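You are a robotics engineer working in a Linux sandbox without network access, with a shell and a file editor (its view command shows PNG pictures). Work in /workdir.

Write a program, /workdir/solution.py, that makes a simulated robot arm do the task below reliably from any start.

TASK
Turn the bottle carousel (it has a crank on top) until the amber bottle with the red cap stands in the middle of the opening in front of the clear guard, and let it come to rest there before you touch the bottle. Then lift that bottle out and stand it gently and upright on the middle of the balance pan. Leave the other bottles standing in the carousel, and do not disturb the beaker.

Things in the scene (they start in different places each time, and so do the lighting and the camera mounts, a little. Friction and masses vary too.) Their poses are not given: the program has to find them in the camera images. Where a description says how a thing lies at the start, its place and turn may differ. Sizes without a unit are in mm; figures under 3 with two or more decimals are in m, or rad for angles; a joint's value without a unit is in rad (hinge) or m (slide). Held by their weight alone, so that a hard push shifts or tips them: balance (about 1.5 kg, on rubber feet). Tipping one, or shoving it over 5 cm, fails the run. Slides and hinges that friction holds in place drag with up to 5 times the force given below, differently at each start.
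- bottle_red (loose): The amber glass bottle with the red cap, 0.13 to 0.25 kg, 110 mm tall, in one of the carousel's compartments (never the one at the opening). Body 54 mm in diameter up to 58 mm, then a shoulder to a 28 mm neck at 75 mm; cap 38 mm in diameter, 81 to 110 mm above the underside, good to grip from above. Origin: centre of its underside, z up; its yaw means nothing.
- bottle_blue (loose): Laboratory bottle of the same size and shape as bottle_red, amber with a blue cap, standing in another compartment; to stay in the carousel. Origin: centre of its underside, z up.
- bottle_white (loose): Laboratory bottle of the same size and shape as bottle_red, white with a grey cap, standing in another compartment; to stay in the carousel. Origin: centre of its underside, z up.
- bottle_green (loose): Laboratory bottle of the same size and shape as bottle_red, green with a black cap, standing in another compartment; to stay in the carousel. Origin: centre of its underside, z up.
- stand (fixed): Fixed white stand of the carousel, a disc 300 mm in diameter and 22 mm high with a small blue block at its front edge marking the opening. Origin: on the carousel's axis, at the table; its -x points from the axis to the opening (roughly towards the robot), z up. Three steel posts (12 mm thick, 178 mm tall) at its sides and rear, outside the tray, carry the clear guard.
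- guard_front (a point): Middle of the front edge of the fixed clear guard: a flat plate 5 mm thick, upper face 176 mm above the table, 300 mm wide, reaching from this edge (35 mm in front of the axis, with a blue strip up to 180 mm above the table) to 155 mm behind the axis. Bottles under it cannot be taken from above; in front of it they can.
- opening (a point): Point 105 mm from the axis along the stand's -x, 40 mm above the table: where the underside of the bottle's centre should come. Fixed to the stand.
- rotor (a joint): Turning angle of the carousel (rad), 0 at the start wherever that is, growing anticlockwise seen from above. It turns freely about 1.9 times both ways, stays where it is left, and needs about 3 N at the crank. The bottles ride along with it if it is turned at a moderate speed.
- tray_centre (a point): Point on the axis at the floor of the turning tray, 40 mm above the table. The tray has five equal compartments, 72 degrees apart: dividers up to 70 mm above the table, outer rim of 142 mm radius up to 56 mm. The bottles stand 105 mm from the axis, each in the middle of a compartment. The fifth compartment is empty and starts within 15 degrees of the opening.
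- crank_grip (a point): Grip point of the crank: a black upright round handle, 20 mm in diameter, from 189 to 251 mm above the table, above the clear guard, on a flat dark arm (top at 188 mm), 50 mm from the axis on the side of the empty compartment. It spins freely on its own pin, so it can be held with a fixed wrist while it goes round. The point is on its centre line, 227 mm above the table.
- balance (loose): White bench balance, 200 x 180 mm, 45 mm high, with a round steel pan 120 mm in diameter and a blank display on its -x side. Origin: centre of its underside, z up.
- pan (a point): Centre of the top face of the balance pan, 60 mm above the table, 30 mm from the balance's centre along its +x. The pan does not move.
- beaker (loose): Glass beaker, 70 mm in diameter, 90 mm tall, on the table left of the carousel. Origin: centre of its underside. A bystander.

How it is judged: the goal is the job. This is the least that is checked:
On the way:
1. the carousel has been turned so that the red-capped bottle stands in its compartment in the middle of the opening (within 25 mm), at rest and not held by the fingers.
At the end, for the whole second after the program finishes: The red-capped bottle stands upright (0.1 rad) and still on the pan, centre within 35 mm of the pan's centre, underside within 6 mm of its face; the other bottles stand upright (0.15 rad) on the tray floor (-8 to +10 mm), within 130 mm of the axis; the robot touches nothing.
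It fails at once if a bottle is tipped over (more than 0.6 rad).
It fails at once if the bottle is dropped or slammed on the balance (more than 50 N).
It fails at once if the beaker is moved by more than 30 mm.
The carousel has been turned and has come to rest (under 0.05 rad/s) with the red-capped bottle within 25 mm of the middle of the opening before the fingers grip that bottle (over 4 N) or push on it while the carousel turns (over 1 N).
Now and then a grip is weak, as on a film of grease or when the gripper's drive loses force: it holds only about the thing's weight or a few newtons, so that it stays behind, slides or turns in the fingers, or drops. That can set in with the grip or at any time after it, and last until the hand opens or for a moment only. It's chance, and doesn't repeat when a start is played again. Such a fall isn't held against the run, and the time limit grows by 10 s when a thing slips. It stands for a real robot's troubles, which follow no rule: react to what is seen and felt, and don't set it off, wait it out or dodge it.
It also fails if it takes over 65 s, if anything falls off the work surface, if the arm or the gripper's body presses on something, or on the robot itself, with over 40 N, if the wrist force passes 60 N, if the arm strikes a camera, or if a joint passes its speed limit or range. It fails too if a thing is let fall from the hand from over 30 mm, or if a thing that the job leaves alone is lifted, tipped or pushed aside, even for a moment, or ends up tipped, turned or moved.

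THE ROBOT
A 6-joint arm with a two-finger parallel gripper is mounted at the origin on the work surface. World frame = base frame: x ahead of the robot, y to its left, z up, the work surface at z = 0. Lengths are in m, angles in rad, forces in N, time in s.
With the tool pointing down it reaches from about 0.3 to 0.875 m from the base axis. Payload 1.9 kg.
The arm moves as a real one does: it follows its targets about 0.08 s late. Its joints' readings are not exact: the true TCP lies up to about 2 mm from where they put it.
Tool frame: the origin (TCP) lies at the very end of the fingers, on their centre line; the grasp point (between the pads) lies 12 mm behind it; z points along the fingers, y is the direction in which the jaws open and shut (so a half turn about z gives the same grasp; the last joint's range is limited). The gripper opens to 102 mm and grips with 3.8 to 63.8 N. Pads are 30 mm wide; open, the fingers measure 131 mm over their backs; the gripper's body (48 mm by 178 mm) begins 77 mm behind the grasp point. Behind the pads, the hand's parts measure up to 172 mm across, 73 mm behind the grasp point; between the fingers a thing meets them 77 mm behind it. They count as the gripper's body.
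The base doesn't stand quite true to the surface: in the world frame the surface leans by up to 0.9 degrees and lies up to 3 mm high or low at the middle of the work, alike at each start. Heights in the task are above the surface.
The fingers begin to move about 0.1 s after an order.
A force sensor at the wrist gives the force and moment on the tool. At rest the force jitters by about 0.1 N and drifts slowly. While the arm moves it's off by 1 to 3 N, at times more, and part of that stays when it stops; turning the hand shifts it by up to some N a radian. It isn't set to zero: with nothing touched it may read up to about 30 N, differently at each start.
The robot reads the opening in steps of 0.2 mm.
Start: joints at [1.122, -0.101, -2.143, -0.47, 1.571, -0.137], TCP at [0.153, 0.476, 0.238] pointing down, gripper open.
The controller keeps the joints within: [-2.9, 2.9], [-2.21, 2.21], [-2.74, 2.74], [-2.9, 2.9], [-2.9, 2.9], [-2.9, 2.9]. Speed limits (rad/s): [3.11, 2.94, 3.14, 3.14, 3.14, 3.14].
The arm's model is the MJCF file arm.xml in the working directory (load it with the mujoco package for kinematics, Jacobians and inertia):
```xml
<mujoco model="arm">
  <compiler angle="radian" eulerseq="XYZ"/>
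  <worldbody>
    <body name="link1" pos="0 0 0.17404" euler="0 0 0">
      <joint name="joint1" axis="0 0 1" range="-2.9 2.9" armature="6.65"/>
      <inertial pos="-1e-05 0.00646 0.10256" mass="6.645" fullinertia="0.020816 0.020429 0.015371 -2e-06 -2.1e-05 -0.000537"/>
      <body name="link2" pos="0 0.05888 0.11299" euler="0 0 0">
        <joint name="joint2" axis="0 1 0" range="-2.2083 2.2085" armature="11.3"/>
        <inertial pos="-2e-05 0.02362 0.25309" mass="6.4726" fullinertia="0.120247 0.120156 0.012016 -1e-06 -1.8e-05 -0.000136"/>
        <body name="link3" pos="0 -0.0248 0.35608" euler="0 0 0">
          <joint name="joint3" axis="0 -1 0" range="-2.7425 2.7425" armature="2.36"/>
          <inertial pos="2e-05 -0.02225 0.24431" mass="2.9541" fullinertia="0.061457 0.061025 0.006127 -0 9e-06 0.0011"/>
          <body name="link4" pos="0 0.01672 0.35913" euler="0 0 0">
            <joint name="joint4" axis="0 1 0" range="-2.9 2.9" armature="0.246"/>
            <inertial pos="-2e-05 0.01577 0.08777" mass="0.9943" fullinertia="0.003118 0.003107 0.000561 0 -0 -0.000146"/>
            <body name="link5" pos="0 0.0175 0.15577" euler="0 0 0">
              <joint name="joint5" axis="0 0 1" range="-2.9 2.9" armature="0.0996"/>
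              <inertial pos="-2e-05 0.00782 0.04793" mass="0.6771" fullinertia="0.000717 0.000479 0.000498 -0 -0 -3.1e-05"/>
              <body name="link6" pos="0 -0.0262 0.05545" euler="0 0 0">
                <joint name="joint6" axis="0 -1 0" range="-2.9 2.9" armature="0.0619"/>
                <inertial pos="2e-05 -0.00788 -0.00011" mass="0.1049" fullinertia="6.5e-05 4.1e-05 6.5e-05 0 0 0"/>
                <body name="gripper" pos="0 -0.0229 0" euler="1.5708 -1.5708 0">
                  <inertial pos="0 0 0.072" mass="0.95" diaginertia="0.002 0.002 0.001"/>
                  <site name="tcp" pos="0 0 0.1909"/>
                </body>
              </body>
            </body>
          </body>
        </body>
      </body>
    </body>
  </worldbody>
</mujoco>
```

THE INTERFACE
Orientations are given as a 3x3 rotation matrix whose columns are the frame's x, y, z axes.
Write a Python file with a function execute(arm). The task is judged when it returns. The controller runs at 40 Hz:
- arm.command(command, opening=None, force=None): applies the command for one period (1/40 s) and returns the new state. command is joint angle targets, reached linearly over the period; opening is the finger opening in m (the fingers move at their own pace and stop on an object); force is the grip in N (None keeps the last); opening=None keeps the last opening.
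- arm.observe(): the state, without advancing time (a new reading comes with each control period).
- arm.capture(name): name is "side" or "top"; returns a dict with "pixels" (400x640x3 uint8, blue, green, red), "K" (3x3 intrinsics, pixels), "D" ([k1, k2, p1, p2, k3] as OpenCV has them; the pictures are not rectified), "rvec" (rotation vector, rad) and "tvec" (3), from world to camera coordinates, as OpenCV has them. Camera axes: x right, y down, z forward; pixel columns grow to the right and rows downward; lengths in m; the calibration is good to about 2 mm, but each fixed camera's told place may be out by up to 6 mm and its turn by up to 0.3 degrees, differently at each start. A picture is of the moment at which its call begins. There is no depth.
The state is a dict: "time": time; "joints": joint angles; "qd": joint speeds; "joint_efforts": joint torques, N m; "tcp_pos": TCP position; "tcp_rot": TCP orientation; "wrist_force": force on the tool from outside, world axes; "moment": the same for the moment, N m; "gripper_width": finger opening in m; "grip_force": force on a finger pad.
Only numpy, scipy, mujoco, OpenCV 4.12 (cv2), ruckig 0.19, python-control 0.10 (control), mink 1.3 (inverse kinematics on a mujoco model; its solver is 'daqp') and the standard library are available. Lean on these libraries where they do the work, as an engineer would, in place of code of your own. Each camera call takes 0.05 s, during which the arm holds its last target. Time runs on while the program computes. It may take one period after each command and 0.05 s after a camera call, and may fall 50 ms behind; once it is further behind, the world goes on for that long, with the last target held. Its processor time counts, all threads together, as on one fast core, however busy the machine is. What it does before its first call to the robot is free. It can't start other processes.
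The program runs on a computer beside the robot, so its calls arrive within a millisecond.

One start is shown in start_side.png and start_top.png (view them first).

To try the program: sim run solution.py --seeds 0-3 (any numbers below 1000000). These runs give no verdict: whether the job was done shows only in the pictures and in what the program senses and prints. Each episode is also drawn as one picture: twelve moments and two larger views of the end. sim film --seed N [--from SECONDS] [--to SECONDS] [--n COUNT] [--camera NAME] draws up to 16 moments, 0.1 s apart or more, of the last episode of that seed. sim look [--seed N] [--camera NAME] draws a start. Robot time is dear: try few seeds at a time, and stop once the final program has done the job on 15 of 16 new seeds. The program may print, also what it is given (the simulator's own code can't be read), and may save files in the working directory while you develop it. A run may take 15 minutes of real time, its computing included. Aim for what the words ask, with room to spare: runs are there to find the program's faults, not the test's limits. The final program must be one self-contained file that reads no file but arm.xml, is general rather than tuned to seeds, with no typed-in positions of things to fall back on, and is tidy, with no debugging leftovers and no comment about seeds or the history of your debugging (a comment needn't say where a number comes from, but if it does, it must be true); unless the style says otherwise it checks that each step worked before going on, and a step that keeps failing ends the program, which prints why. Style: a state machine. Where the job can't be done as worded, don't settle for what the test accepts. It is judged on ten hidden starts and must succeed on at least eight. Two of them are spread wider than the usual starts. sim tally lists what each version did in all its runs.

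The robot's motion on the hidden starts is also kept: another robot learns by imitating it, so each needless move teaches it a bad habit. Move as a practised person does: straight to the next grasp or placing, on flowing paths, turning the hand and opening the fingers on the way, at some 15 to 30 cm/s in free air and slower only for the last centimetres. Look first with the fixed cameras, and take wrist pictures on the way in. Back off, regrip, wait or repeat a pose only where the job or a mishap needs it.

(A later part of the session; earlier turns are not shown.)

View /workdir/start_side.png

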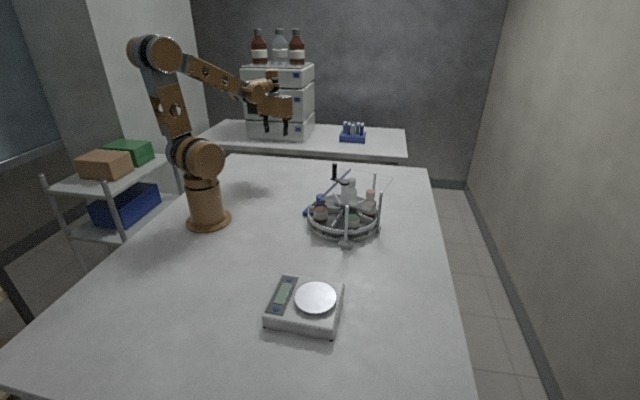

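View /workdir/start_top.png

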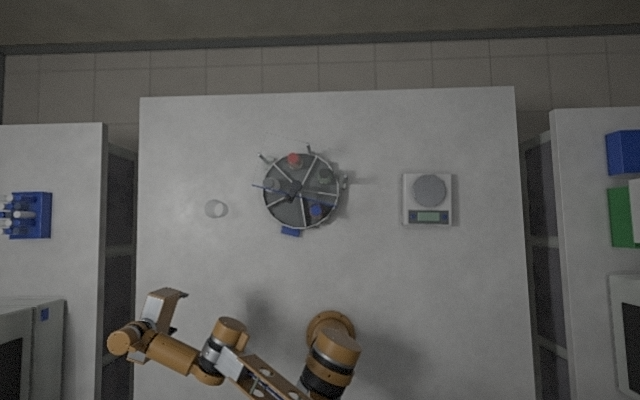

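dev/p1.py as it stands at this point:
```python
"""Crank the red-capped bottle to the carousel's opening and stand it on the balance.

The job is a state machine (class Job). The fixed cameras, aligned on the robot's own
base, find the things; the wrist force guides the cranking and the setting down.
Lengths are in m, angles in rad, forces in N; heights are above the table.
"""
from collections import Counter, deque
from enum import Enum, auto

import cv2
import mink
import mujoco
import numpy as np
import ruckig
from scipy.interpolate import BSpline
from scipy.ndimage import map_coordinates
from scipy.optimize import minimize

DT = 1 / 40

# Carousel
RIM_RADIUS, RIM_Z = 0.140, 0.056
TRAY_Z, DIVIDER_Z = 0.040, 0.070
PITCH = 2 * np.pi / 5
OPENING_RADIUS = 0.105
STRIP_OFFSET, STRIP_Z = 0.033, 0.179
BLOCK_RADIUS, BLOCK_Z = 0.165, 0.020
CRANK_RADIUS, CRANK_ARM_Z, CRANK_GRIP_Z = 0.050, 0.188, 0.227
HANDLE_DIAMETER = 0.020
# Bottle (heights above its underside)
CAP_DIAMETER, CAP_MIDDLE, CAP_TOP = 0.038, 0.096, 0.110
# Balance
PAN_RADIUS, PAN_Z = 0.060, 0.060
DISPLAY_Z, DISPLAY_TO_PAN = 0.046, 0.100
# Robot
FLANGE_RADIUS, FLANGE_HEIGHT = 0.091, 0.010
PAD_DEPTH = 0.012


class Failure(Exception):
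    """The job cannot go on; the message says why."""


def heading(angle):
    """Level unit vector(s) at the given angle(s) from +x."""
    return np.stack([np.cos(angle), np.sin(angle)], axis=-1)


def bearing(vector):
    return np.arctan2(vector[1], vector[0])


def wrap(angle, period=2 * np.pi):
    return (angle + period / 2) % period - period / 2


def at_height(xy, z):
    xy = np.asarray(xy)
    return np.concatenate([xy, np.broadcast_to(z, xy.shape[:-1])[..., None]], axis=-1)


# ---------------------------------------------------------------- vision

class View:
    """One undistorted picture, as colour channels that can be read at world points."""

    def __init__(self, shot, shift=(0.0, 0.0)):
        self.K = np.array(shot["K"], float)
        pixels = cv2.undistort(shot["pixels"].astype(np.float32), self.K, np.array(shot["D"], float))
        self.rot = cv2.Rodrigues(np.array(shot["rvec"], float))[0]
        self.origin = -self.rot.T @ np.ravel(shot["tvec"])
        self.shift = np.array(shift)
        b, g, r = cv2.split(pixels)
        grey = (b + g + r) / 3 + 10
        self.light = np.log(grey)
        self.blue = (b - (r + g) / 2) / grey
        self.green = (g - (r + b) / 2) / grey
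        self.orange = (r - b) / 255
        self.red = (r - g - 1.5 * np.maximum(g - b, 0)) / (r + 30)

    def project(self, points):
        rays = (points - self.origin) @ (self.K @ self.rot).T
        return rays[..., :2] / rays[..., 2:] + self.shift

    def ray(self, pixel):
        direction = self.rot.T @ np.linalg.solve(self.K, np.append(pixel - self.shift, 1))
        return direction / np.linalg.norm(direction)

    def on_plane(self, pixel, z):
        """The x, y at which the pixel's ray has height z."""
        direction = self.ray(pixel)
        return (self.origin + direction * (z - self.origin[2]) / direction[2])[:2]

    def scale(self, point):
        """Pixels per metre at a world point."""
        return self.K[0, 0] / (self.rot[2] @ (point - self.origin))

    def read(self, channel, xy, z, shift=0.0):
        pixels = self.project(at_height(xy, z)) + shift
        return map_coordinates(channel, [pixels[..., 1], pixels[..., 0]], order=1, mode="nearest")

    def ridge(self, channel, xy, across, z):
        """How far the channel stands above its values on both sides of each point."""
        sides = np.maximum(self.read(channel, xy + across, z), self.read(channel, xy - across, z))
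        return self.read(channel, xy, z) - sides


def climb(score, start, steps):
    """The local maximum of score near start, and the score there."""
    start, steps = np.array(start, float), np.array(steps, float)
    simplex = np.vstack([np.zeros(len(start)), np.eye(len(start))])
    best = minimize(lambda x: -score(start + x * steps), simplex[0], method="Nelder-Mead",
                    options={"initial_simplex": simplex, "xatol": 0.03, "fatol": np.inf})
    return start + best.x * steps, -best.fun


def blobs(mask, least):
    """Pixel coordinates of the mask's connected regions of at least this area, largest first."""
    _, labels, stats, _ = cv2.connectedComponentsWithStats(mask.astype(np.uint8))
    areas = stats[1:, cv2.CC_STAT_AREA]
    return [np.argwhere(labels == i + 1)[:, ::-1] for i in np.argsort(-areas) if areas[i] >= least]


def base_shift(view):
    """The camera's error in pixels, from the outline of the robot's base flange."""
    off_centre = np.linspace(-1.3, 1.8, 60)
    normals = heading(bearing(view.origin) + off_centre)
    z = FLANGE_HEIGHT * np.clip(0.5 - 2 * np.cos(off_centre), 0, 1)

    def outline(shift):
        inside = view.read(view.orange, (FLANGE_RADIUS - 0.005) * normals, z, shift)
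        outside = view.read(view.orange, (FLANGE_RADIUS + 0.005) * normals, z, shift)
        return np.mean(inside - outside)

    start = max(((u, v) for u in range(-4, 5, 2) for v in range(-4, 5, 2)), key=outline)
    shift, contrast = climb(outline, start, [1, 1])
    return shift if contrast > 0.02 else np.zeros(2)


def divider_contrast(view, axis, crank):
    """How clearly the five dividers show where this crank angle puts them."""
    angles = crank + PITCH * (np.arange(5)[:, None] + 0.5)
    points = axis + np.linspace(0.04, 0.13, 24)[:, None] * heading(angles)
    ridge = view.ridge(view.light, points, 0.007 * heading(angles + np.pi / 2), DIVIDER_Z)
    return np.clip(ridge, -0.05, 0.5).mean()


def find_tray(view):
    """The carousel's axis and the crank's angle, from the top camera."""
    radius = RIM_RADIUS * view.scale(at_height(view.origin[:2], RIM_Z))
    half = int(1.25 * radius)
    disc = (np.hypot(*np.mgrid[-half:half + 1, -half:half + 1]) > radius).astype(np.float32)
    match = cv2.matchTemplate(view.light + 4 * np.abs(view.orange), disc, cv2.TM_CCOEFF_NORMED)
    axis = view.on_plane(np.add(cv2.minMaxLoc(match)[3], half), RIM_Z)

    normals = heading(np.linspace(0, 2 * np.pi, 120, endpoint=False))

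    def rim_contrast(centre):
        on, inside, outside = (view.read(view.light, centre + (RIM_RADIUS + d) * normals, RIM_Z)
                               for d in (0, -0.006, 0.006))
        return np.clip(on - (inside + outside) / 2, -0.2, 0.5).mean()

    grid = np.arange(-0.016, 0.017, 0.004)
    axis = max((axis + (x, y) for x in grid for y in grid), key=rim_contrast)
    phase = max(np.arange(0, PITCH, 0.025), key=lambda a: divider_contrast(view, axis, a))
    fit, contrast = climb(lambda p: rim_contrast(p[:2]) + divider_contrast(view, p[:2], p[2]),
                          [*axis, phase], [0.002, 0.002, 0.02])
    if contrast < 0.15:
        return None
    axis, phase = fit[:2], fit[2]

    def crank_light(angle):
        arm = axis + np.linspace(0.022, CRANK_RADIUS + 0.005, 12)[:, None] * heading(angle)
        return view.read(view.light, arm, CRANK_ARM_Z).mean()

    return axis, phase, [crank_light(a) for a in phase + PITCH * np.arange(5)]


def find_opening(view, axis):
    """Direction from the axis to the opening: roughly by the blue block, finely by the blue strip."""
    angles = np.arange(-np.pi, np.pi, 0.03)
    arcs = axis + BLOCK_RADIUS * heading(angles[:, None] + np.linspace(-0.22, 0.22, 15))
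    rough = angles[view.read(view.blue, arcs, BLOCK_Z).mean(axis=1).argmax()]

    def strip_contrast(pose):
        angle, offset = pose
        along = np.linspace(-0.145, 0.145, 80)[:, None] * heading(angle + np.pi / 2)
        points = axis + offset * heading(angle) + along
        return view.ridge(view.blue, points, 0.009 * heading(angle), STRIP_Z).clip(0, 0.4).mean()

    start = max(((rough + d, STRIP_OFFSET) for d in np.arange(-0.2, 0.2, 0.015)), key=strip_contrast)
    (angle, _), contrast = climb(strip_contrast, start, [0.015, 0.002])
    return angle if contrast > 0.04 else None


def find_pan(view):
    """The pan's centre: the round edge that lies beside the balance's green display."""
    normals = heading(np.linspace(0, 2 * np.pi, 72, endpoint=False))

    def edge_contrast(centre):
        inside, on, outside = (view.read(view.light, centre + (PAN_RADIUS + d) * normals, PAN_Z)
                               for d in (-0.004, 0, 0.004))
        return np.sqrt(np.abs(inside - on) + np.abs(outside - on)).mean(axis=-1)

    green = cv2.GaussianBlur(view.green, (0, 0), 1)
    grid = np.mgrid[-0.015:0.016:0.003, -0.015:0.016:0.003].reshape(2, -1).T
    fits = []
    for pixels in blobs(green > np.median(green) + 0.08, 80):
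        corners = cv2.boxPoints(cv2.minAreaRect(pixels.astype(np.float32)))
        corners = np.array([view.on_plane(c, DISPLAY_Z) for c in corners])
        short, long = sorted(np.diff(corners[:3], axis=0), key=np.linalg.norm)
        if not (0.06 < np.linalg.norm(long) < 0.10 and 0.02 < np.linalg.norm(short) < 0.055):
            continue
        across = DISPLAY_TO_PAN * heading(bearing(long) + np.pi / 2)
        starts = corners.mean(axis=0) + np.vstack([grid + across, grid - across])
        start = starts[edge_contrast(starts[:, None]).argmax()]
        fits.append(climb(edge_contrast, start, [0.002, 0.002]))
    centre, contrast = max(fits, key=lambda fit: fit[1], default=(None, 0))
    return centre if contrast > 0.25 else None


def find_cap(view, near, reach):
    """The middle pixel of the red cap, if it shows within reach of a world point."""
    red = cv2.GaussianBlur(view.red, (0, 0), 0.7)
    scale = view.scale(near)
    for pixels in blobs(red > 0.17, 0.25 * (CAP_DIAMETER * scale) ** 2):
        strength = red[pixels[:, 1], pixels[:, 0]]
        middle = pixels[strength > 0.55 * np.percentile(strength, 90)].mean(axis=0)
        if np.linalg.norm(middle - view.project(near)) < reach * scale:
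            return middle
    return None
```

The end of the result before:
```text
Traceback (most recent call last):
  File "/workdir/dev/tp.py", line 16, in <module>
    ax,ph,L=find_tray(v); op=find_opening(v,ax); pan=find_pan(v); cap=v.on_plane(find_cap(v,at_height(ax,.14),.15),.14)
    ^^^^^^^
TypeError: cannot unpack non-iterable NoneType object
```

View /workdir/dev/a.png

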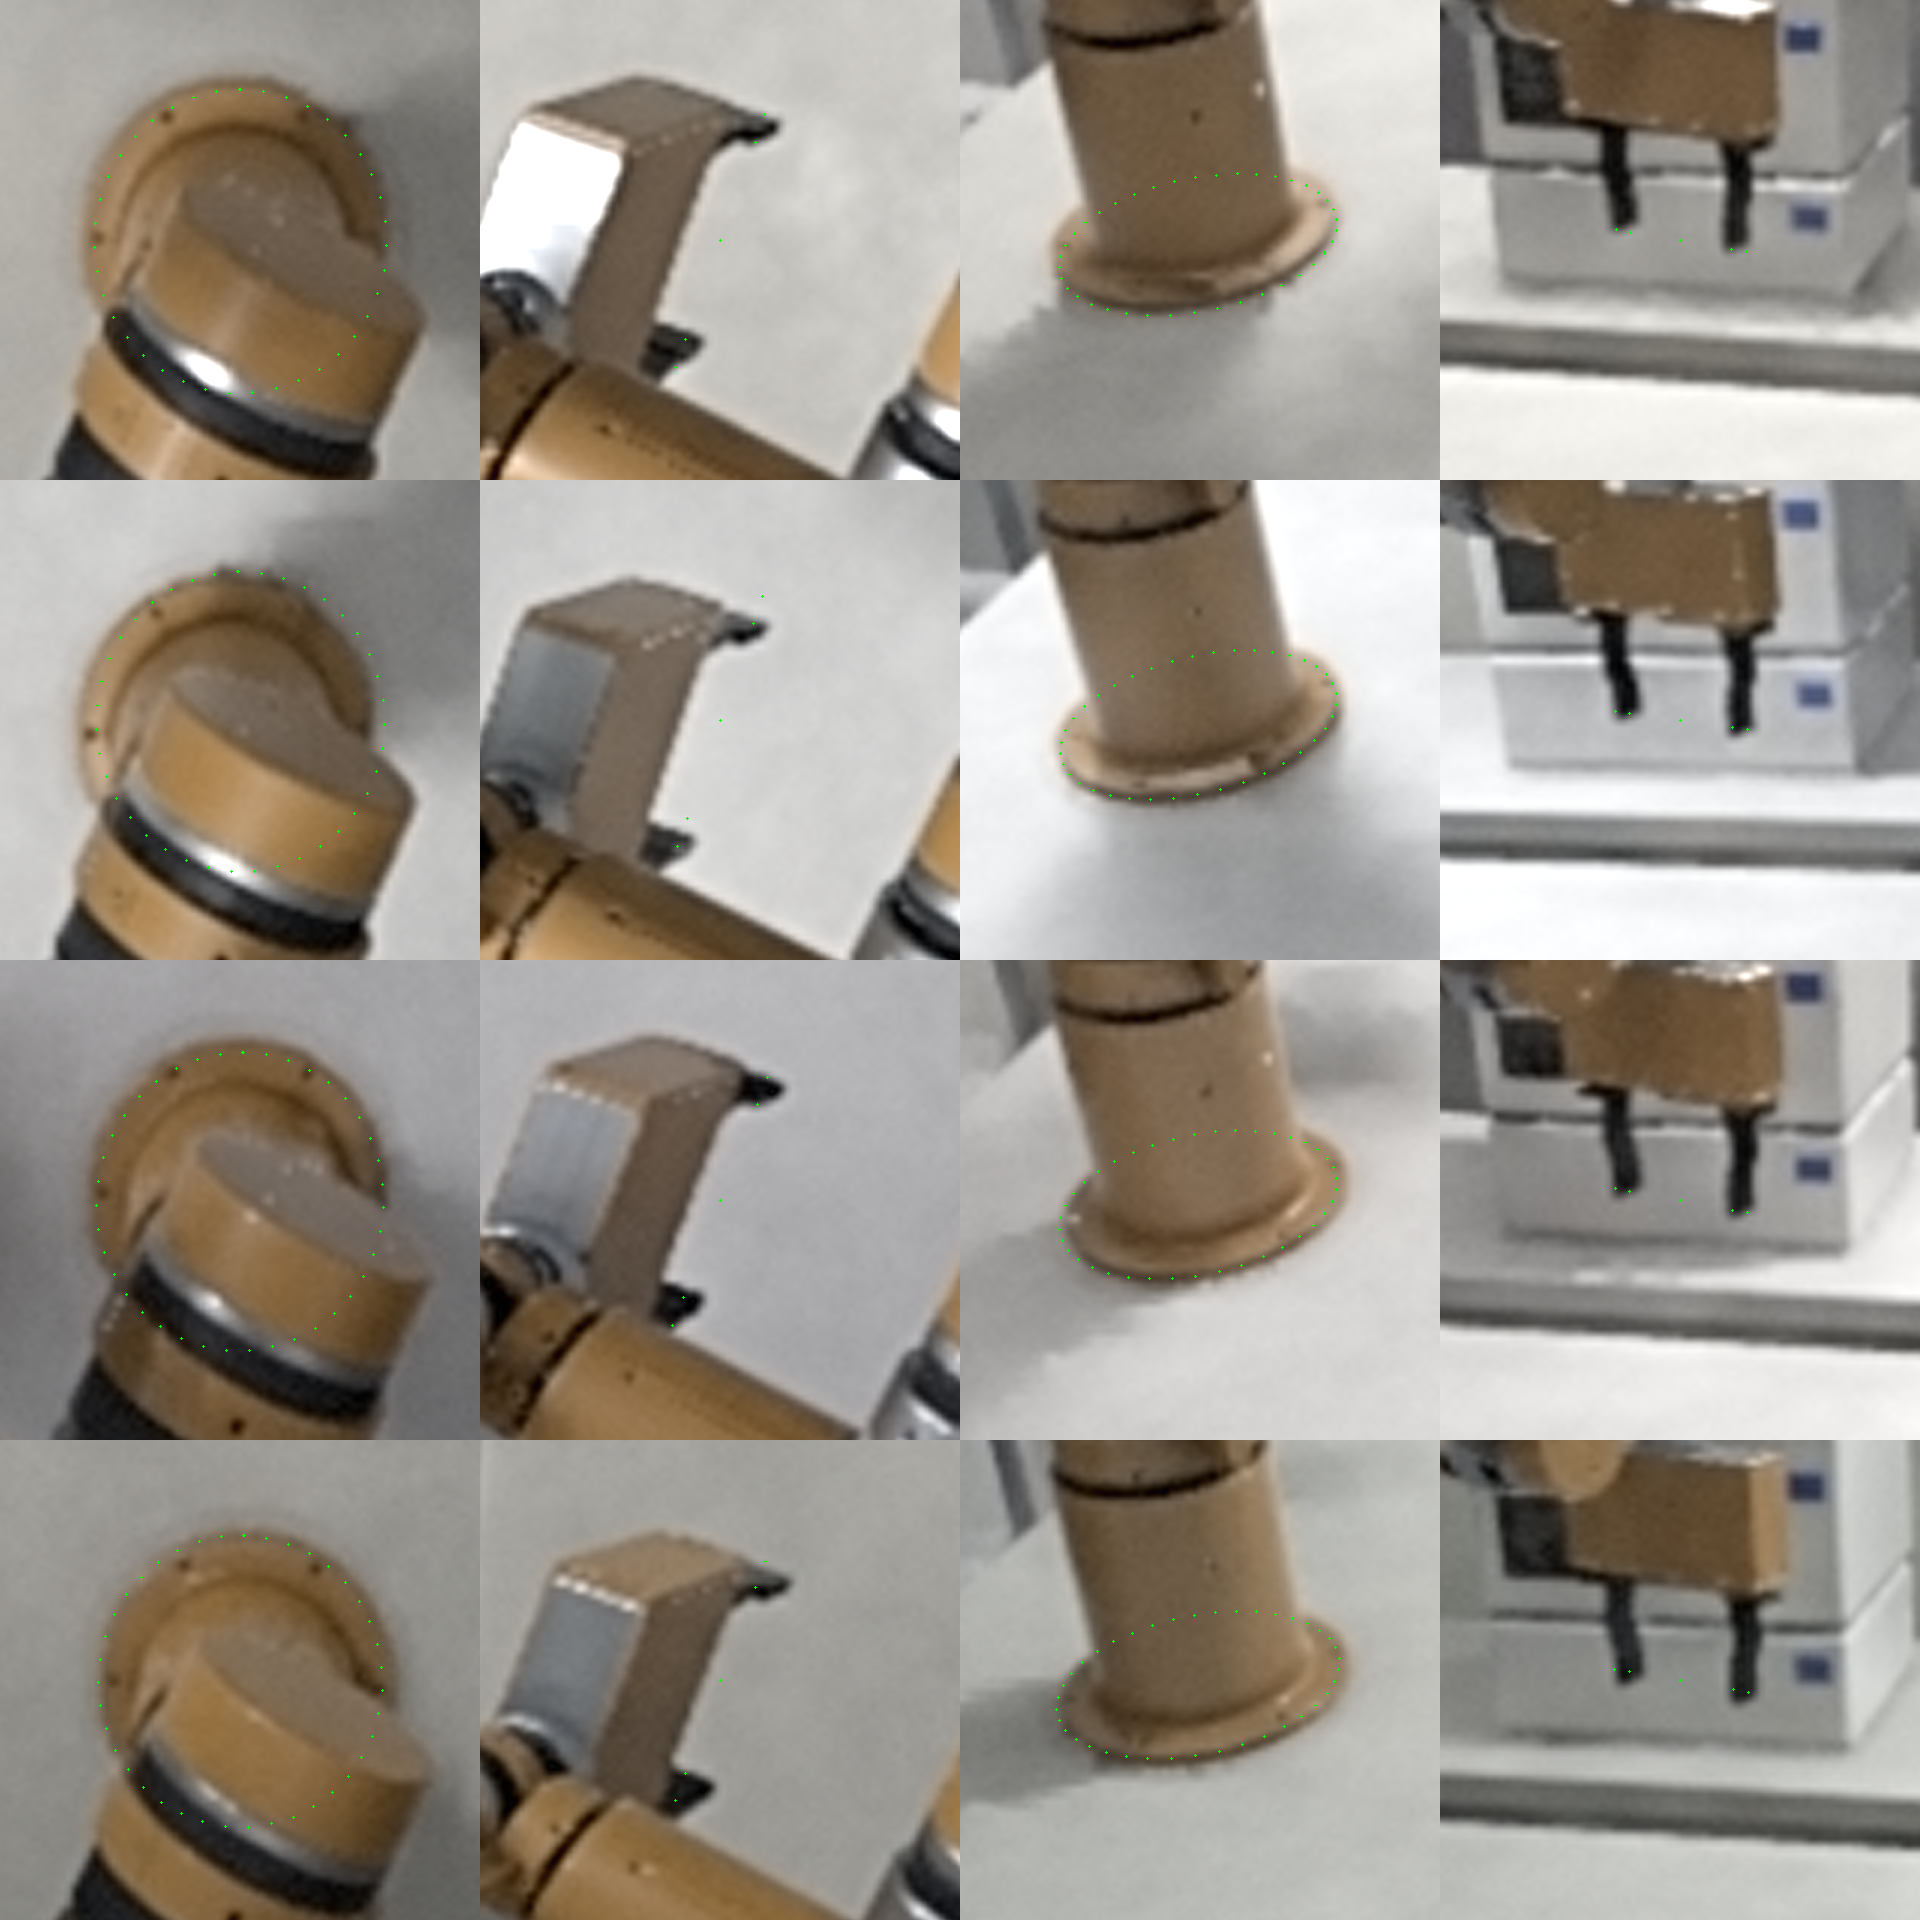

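```bash
cd /workdir; cat > /tmp/t.py <<'E'
import sys,pickle; sys.path.insert(0,'dev')
from p1 import *
np.set_printoptions(precision=2,suppress=True,linewidth=200)
for s in range(4):
    view=View(pickle.load(open(f'data/s{s}.pkl','rb'))['top'][0])
    radius = RIM_RADIUS * view.scale(at_height(view.origin[:2], RIM_Z))
    half = int(1.25 * radius)
    disc = (np.hypot(*np.mgrid[-half:half + 1, -half:half + 1]) > radius).astype(np.float32)
    for k in (0,4):
        m=cv2.matchTemplate(view.light + k * np.abs(view.orange), disc, cv2.TM_CCOEFF_NORMED); r=cv2.minMaxLoc(m); cv2.circle(m,r[3],40,0,-1);print(radius,r[1],np.add(r[3],half),m.max())
    ax=view.on_plane(np.add(r[3],half),RIM_Z); n=heading(np.linspace(0,6.28,100))
    print(ax,np.array([view.read(view.light,ax+r*n,.056).mean() for r in np.arange(.13,.156,.002)]))
E
python /tmp/t.py
```

```text
38.31439254653288 0.6598411798477173 [310 188] 0.5941839
38.31439254653288 0.6427981853485107 [260 275] 0.63003904
[0.26 0.21] [4.93 4.94 4.94 4.95 4.95 4.95 4.96 4.96 4.96 4.97 4.97 4.97 4.97]
37.73086213063584 0.6638941764831543 [282 180] 0.55400574
37.73086213063584 0.5617130398750305 [49 93] 0.5506381
[0.97 1.06] [4.22 4.22 4.23 4.24 4.26 4.28 4.3  4.32 4.34 4.36 4.37 4.38 4.39]
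37.56524086042156 0.6891399025917053 [290 184] 0.56283325
37.56524086042156 0.6637696027755737 [302 188] 0.5708154
[0.58 0.06] [4.48 4.49 4.51 4.53 4.55 4.58 4.61 4.63 4.65 4.67 4.68 4.68 4.69]
37.429002434274835 0.6374921798706055 [321 198] 0.48412097
37.429002434274835 0.6209564208984375 [320 196] 0.5006389
[0.52 0.02] [4.45 4.48 4.5  4.52 4.54 4.55 4.57 4.59 4.6  4.62 4.63 4.65 4.67]
```

```bash
cd /workdir; python - <<'E'
s=open('dev/p1.py').read()
a=s.index("    match = cv2.matchTemplate"); b=s.index("    phase = max(")
s=s[:a]+'''    match = cv2.matchTemplate(view.light, disc, cv2.TM_CCOEFF_NORMED)
    grid = np.mgrid[-0.016:0.017:0.004, -0.016:0.017:0.004].reshape(2, -1).T
    dark_discs = []
    for _ in range(5):
        corner = cv2.minMaxLoc(match)[3]
        cv2.circle(match, corner, half, -1, cv2.FILLED)
        dark_discs.extend(view.on_plane(np.add(corner, half), RIM_Z) + grid)

    normals = heading(np.linspace(0, 2 * np.pi, 120, endpoint=False))

    def rim_contrast(centre):
        on, inside, outside = (view.read(view.light, centre + (RIM_RADIUS + d) * normals, RIM_Z)
                               for d in (0, -0.006, 0.006))
        return np.clip(on - (inside + outside) / 2, -0.2, 0.5).mean(axis=-1)

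    axis = dark_discs[rim_contrast(np.array(dark_discs)[:, None]).argmax()]
'''+s[b:]
open('dev/p1.py','w').write(s)
E
sed -i "s/^    if s<4:$/    if s<4:\n        print('   rim',np.array([v.read(v.light,ax+r*heading(np.linspace(0,6.28,100)),.056).mean() for r in np.arange(.132,.152,.002)]))/" dev/tp.py
python dev/tp.py
```

```text
0 0.08s [0.568 0.029] op -16.5 cr 6.2 capr 106.4 capa -0.6 None dark 0.34 [0.086 0.543 0.07 ] off 32.4
   rim [4.363 4.338 4.399 4.561 4.738 4.84  4.87  4.828 4.764 4.73 ]
Traceback (most recent call last):
  File "/workdir/dev/tp.py", line 21, in <module>
    w=View(d['side'][0]); w.shift=base_shift(w); P=at_height(cap,.136); print('   ',v.shift,w.shift,sc[-1][1],find_cap(w,P,.1)-w.project(P))
                                                                                                              ~~~~~~~~~~~~~~~~^~~~~~~~~~~~~
TypeError: unsupported operand type(s) for -: 'NoneType' and 'float'
```

```bash
cd /workdir; cat > /tmp/t.py <<'E'
import sys,pickle; sys.path.insert(0,'dev')
from p1 import *
rows=[]
for s in range(4):
    d=pickle.load(open(f'data/s{s}.pkl','rb')); t=View(d['top'][0]); w=View(d['side'][0])
    g=lambda c:cv2.GaussianBlur(c,(0,0),.7)
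    print(g(t.green)[150:260,350:450].max(),np.median(t.green),g(t.red)[120:260,240:380].max(),g(w.red)[140:260,280:420].max(),g(t.red)[290:].max(),np.percentile(g(w.red)[:240,130:300],99.9))
    rows.append(np.hstack([(g(t.green)-np.median(t.green))[120:360,220:460]*3,g(t.red)[120:360,220:460],g(w.red)[60:300,180:420]]))
cv2.imwrite('dev/a.png',cv2.applyColorMap(cv2.resize(np.clip(np.vstack(rows)*510,0,255).astype(np.uint8),None,fx=2,fy=2),cv2.COLORMAP_JET))
E
python /tmp/t.py
```

View /workdir/dev/a.png

```text
0.10205518 0.0075617367 0.35460147 0.17922461 0.091411464 0.08734067
0.1065939 0.0041436465 0.359454 0.22438289 0.051935863 0.06446123
0.10831155 -0.006092269 0.32349613 0.2408039 0.08429745 0.08362258
0.109905705 0.011427989 0.47061732 0.3685755 0.0732104 0.038983338
```

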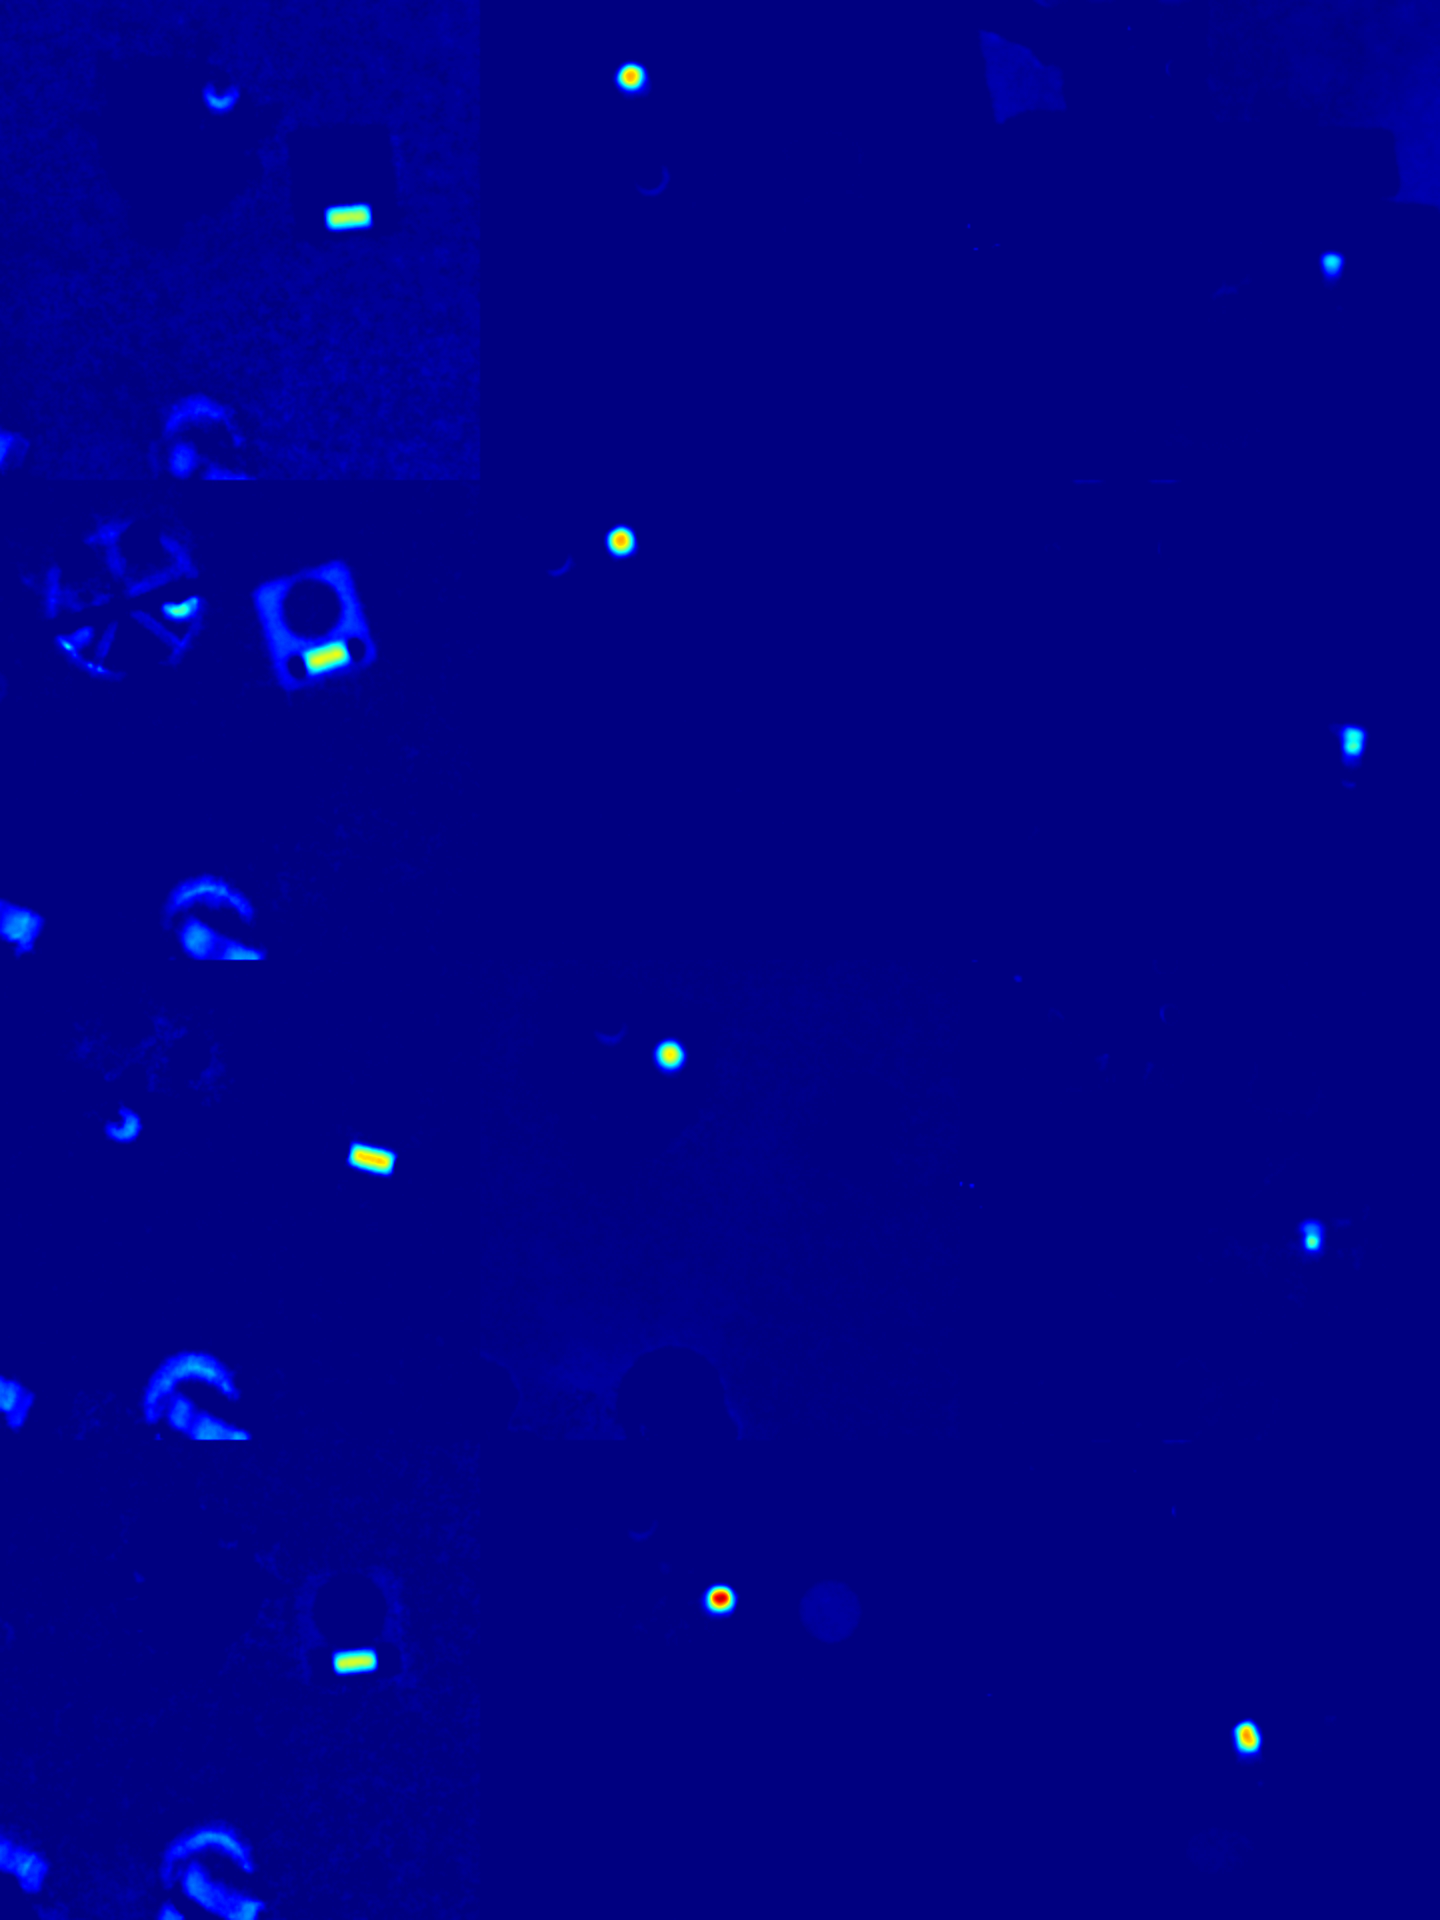

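```bash
cd /workdir; python - <<'E'
s=open('dev/p1.py').read()
s=s.replace("RIM_RADIUS, RIM_Z = 0.140","RIM_RADIUS, RIM_Z = 0.142")
s=s.replace("        b, g, r = cv2.split(pixels)\n","        tint = np.median(pixels[150:300:5, 200:440:5], axis=(0, 1))\n        b, g, r = cv2.split(pixels * (tint.mean() / tint))\n")
s=s.replace("    for pixels in blobs(green > np.median(green) + 0.08, 80):","    for pixels in blobs(green > 0.04, 80) + blobs(green > 0.065, 80):")
s=s.replace("red > 0.17","red > 0.11")
s=s.replace("centre if contrast > 0.25","centre if contrast > 0.15").replace("contrast > 0.04","contrast > 0.02")
open('dev/p1.py','w').write(s)
E
python dev/tp.py
```

View /workdir/dev/a.png

```text
0 0.12s [0.569 0.029] op -16.5 cr 6.1 capr 105.7 capa -0.3 [ 0.52  -0.272] dark 0.36 [0.089 0.653 0.071 0.415 0.415] off 33.0
   rim [4.369 4.333 4.385 4.544 4.731 4.845 4.877 4.835 4.768 4.73 ]
    [-1.188 -1.194] [-0.362 -0.844] 0.04281768947839737 [ 0.185 -1.038]
1 0.10s [0.606 0.143] op 14.9 cr -2.3 capr 104.3 capa 0.1 [ 0.585 -0.207] dark 0.38 [0.088 0.523 0.084 0.381 0.381] off 34.0
   rim [4.412 4.38  4.427 4.555 4.693 4.785 4.807 4.779 4.737 4.713]
    [-2.681  1.176] [ 0.213 -0.366] 0.047385990619659424 [0.397 1.744]
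2 0.11s [0.586 0.108] op -14.2 cr -12.6 capr 106.2 capa 0.3 [ 0.552 -0.357] dark 0.48 [0.091 0.56  0.084 0.46  0.457 0.46 ] off 33.7
   rim [4.349 4.305 4.333 4.458 4.641 4.781 4.826 4.798 4.728 4.681]
    [-0.399 -1.628] [ 1.409 -0.178] 0.057850562036037445 [-0.27   2.123]
Traceback (most recent call last):
  File "/workdir/dev/tp.py", line 16, in <module>
    ax,ph,L=find_tray(v); op=find_opening(v,ax); pan=find_pan(v); cap=v.on_plane(find_cap(v,at_height(ax,.14),.15),.14)
    ^^^^^^^
TypeError: cannot unpack non-iterable NoneType object
```

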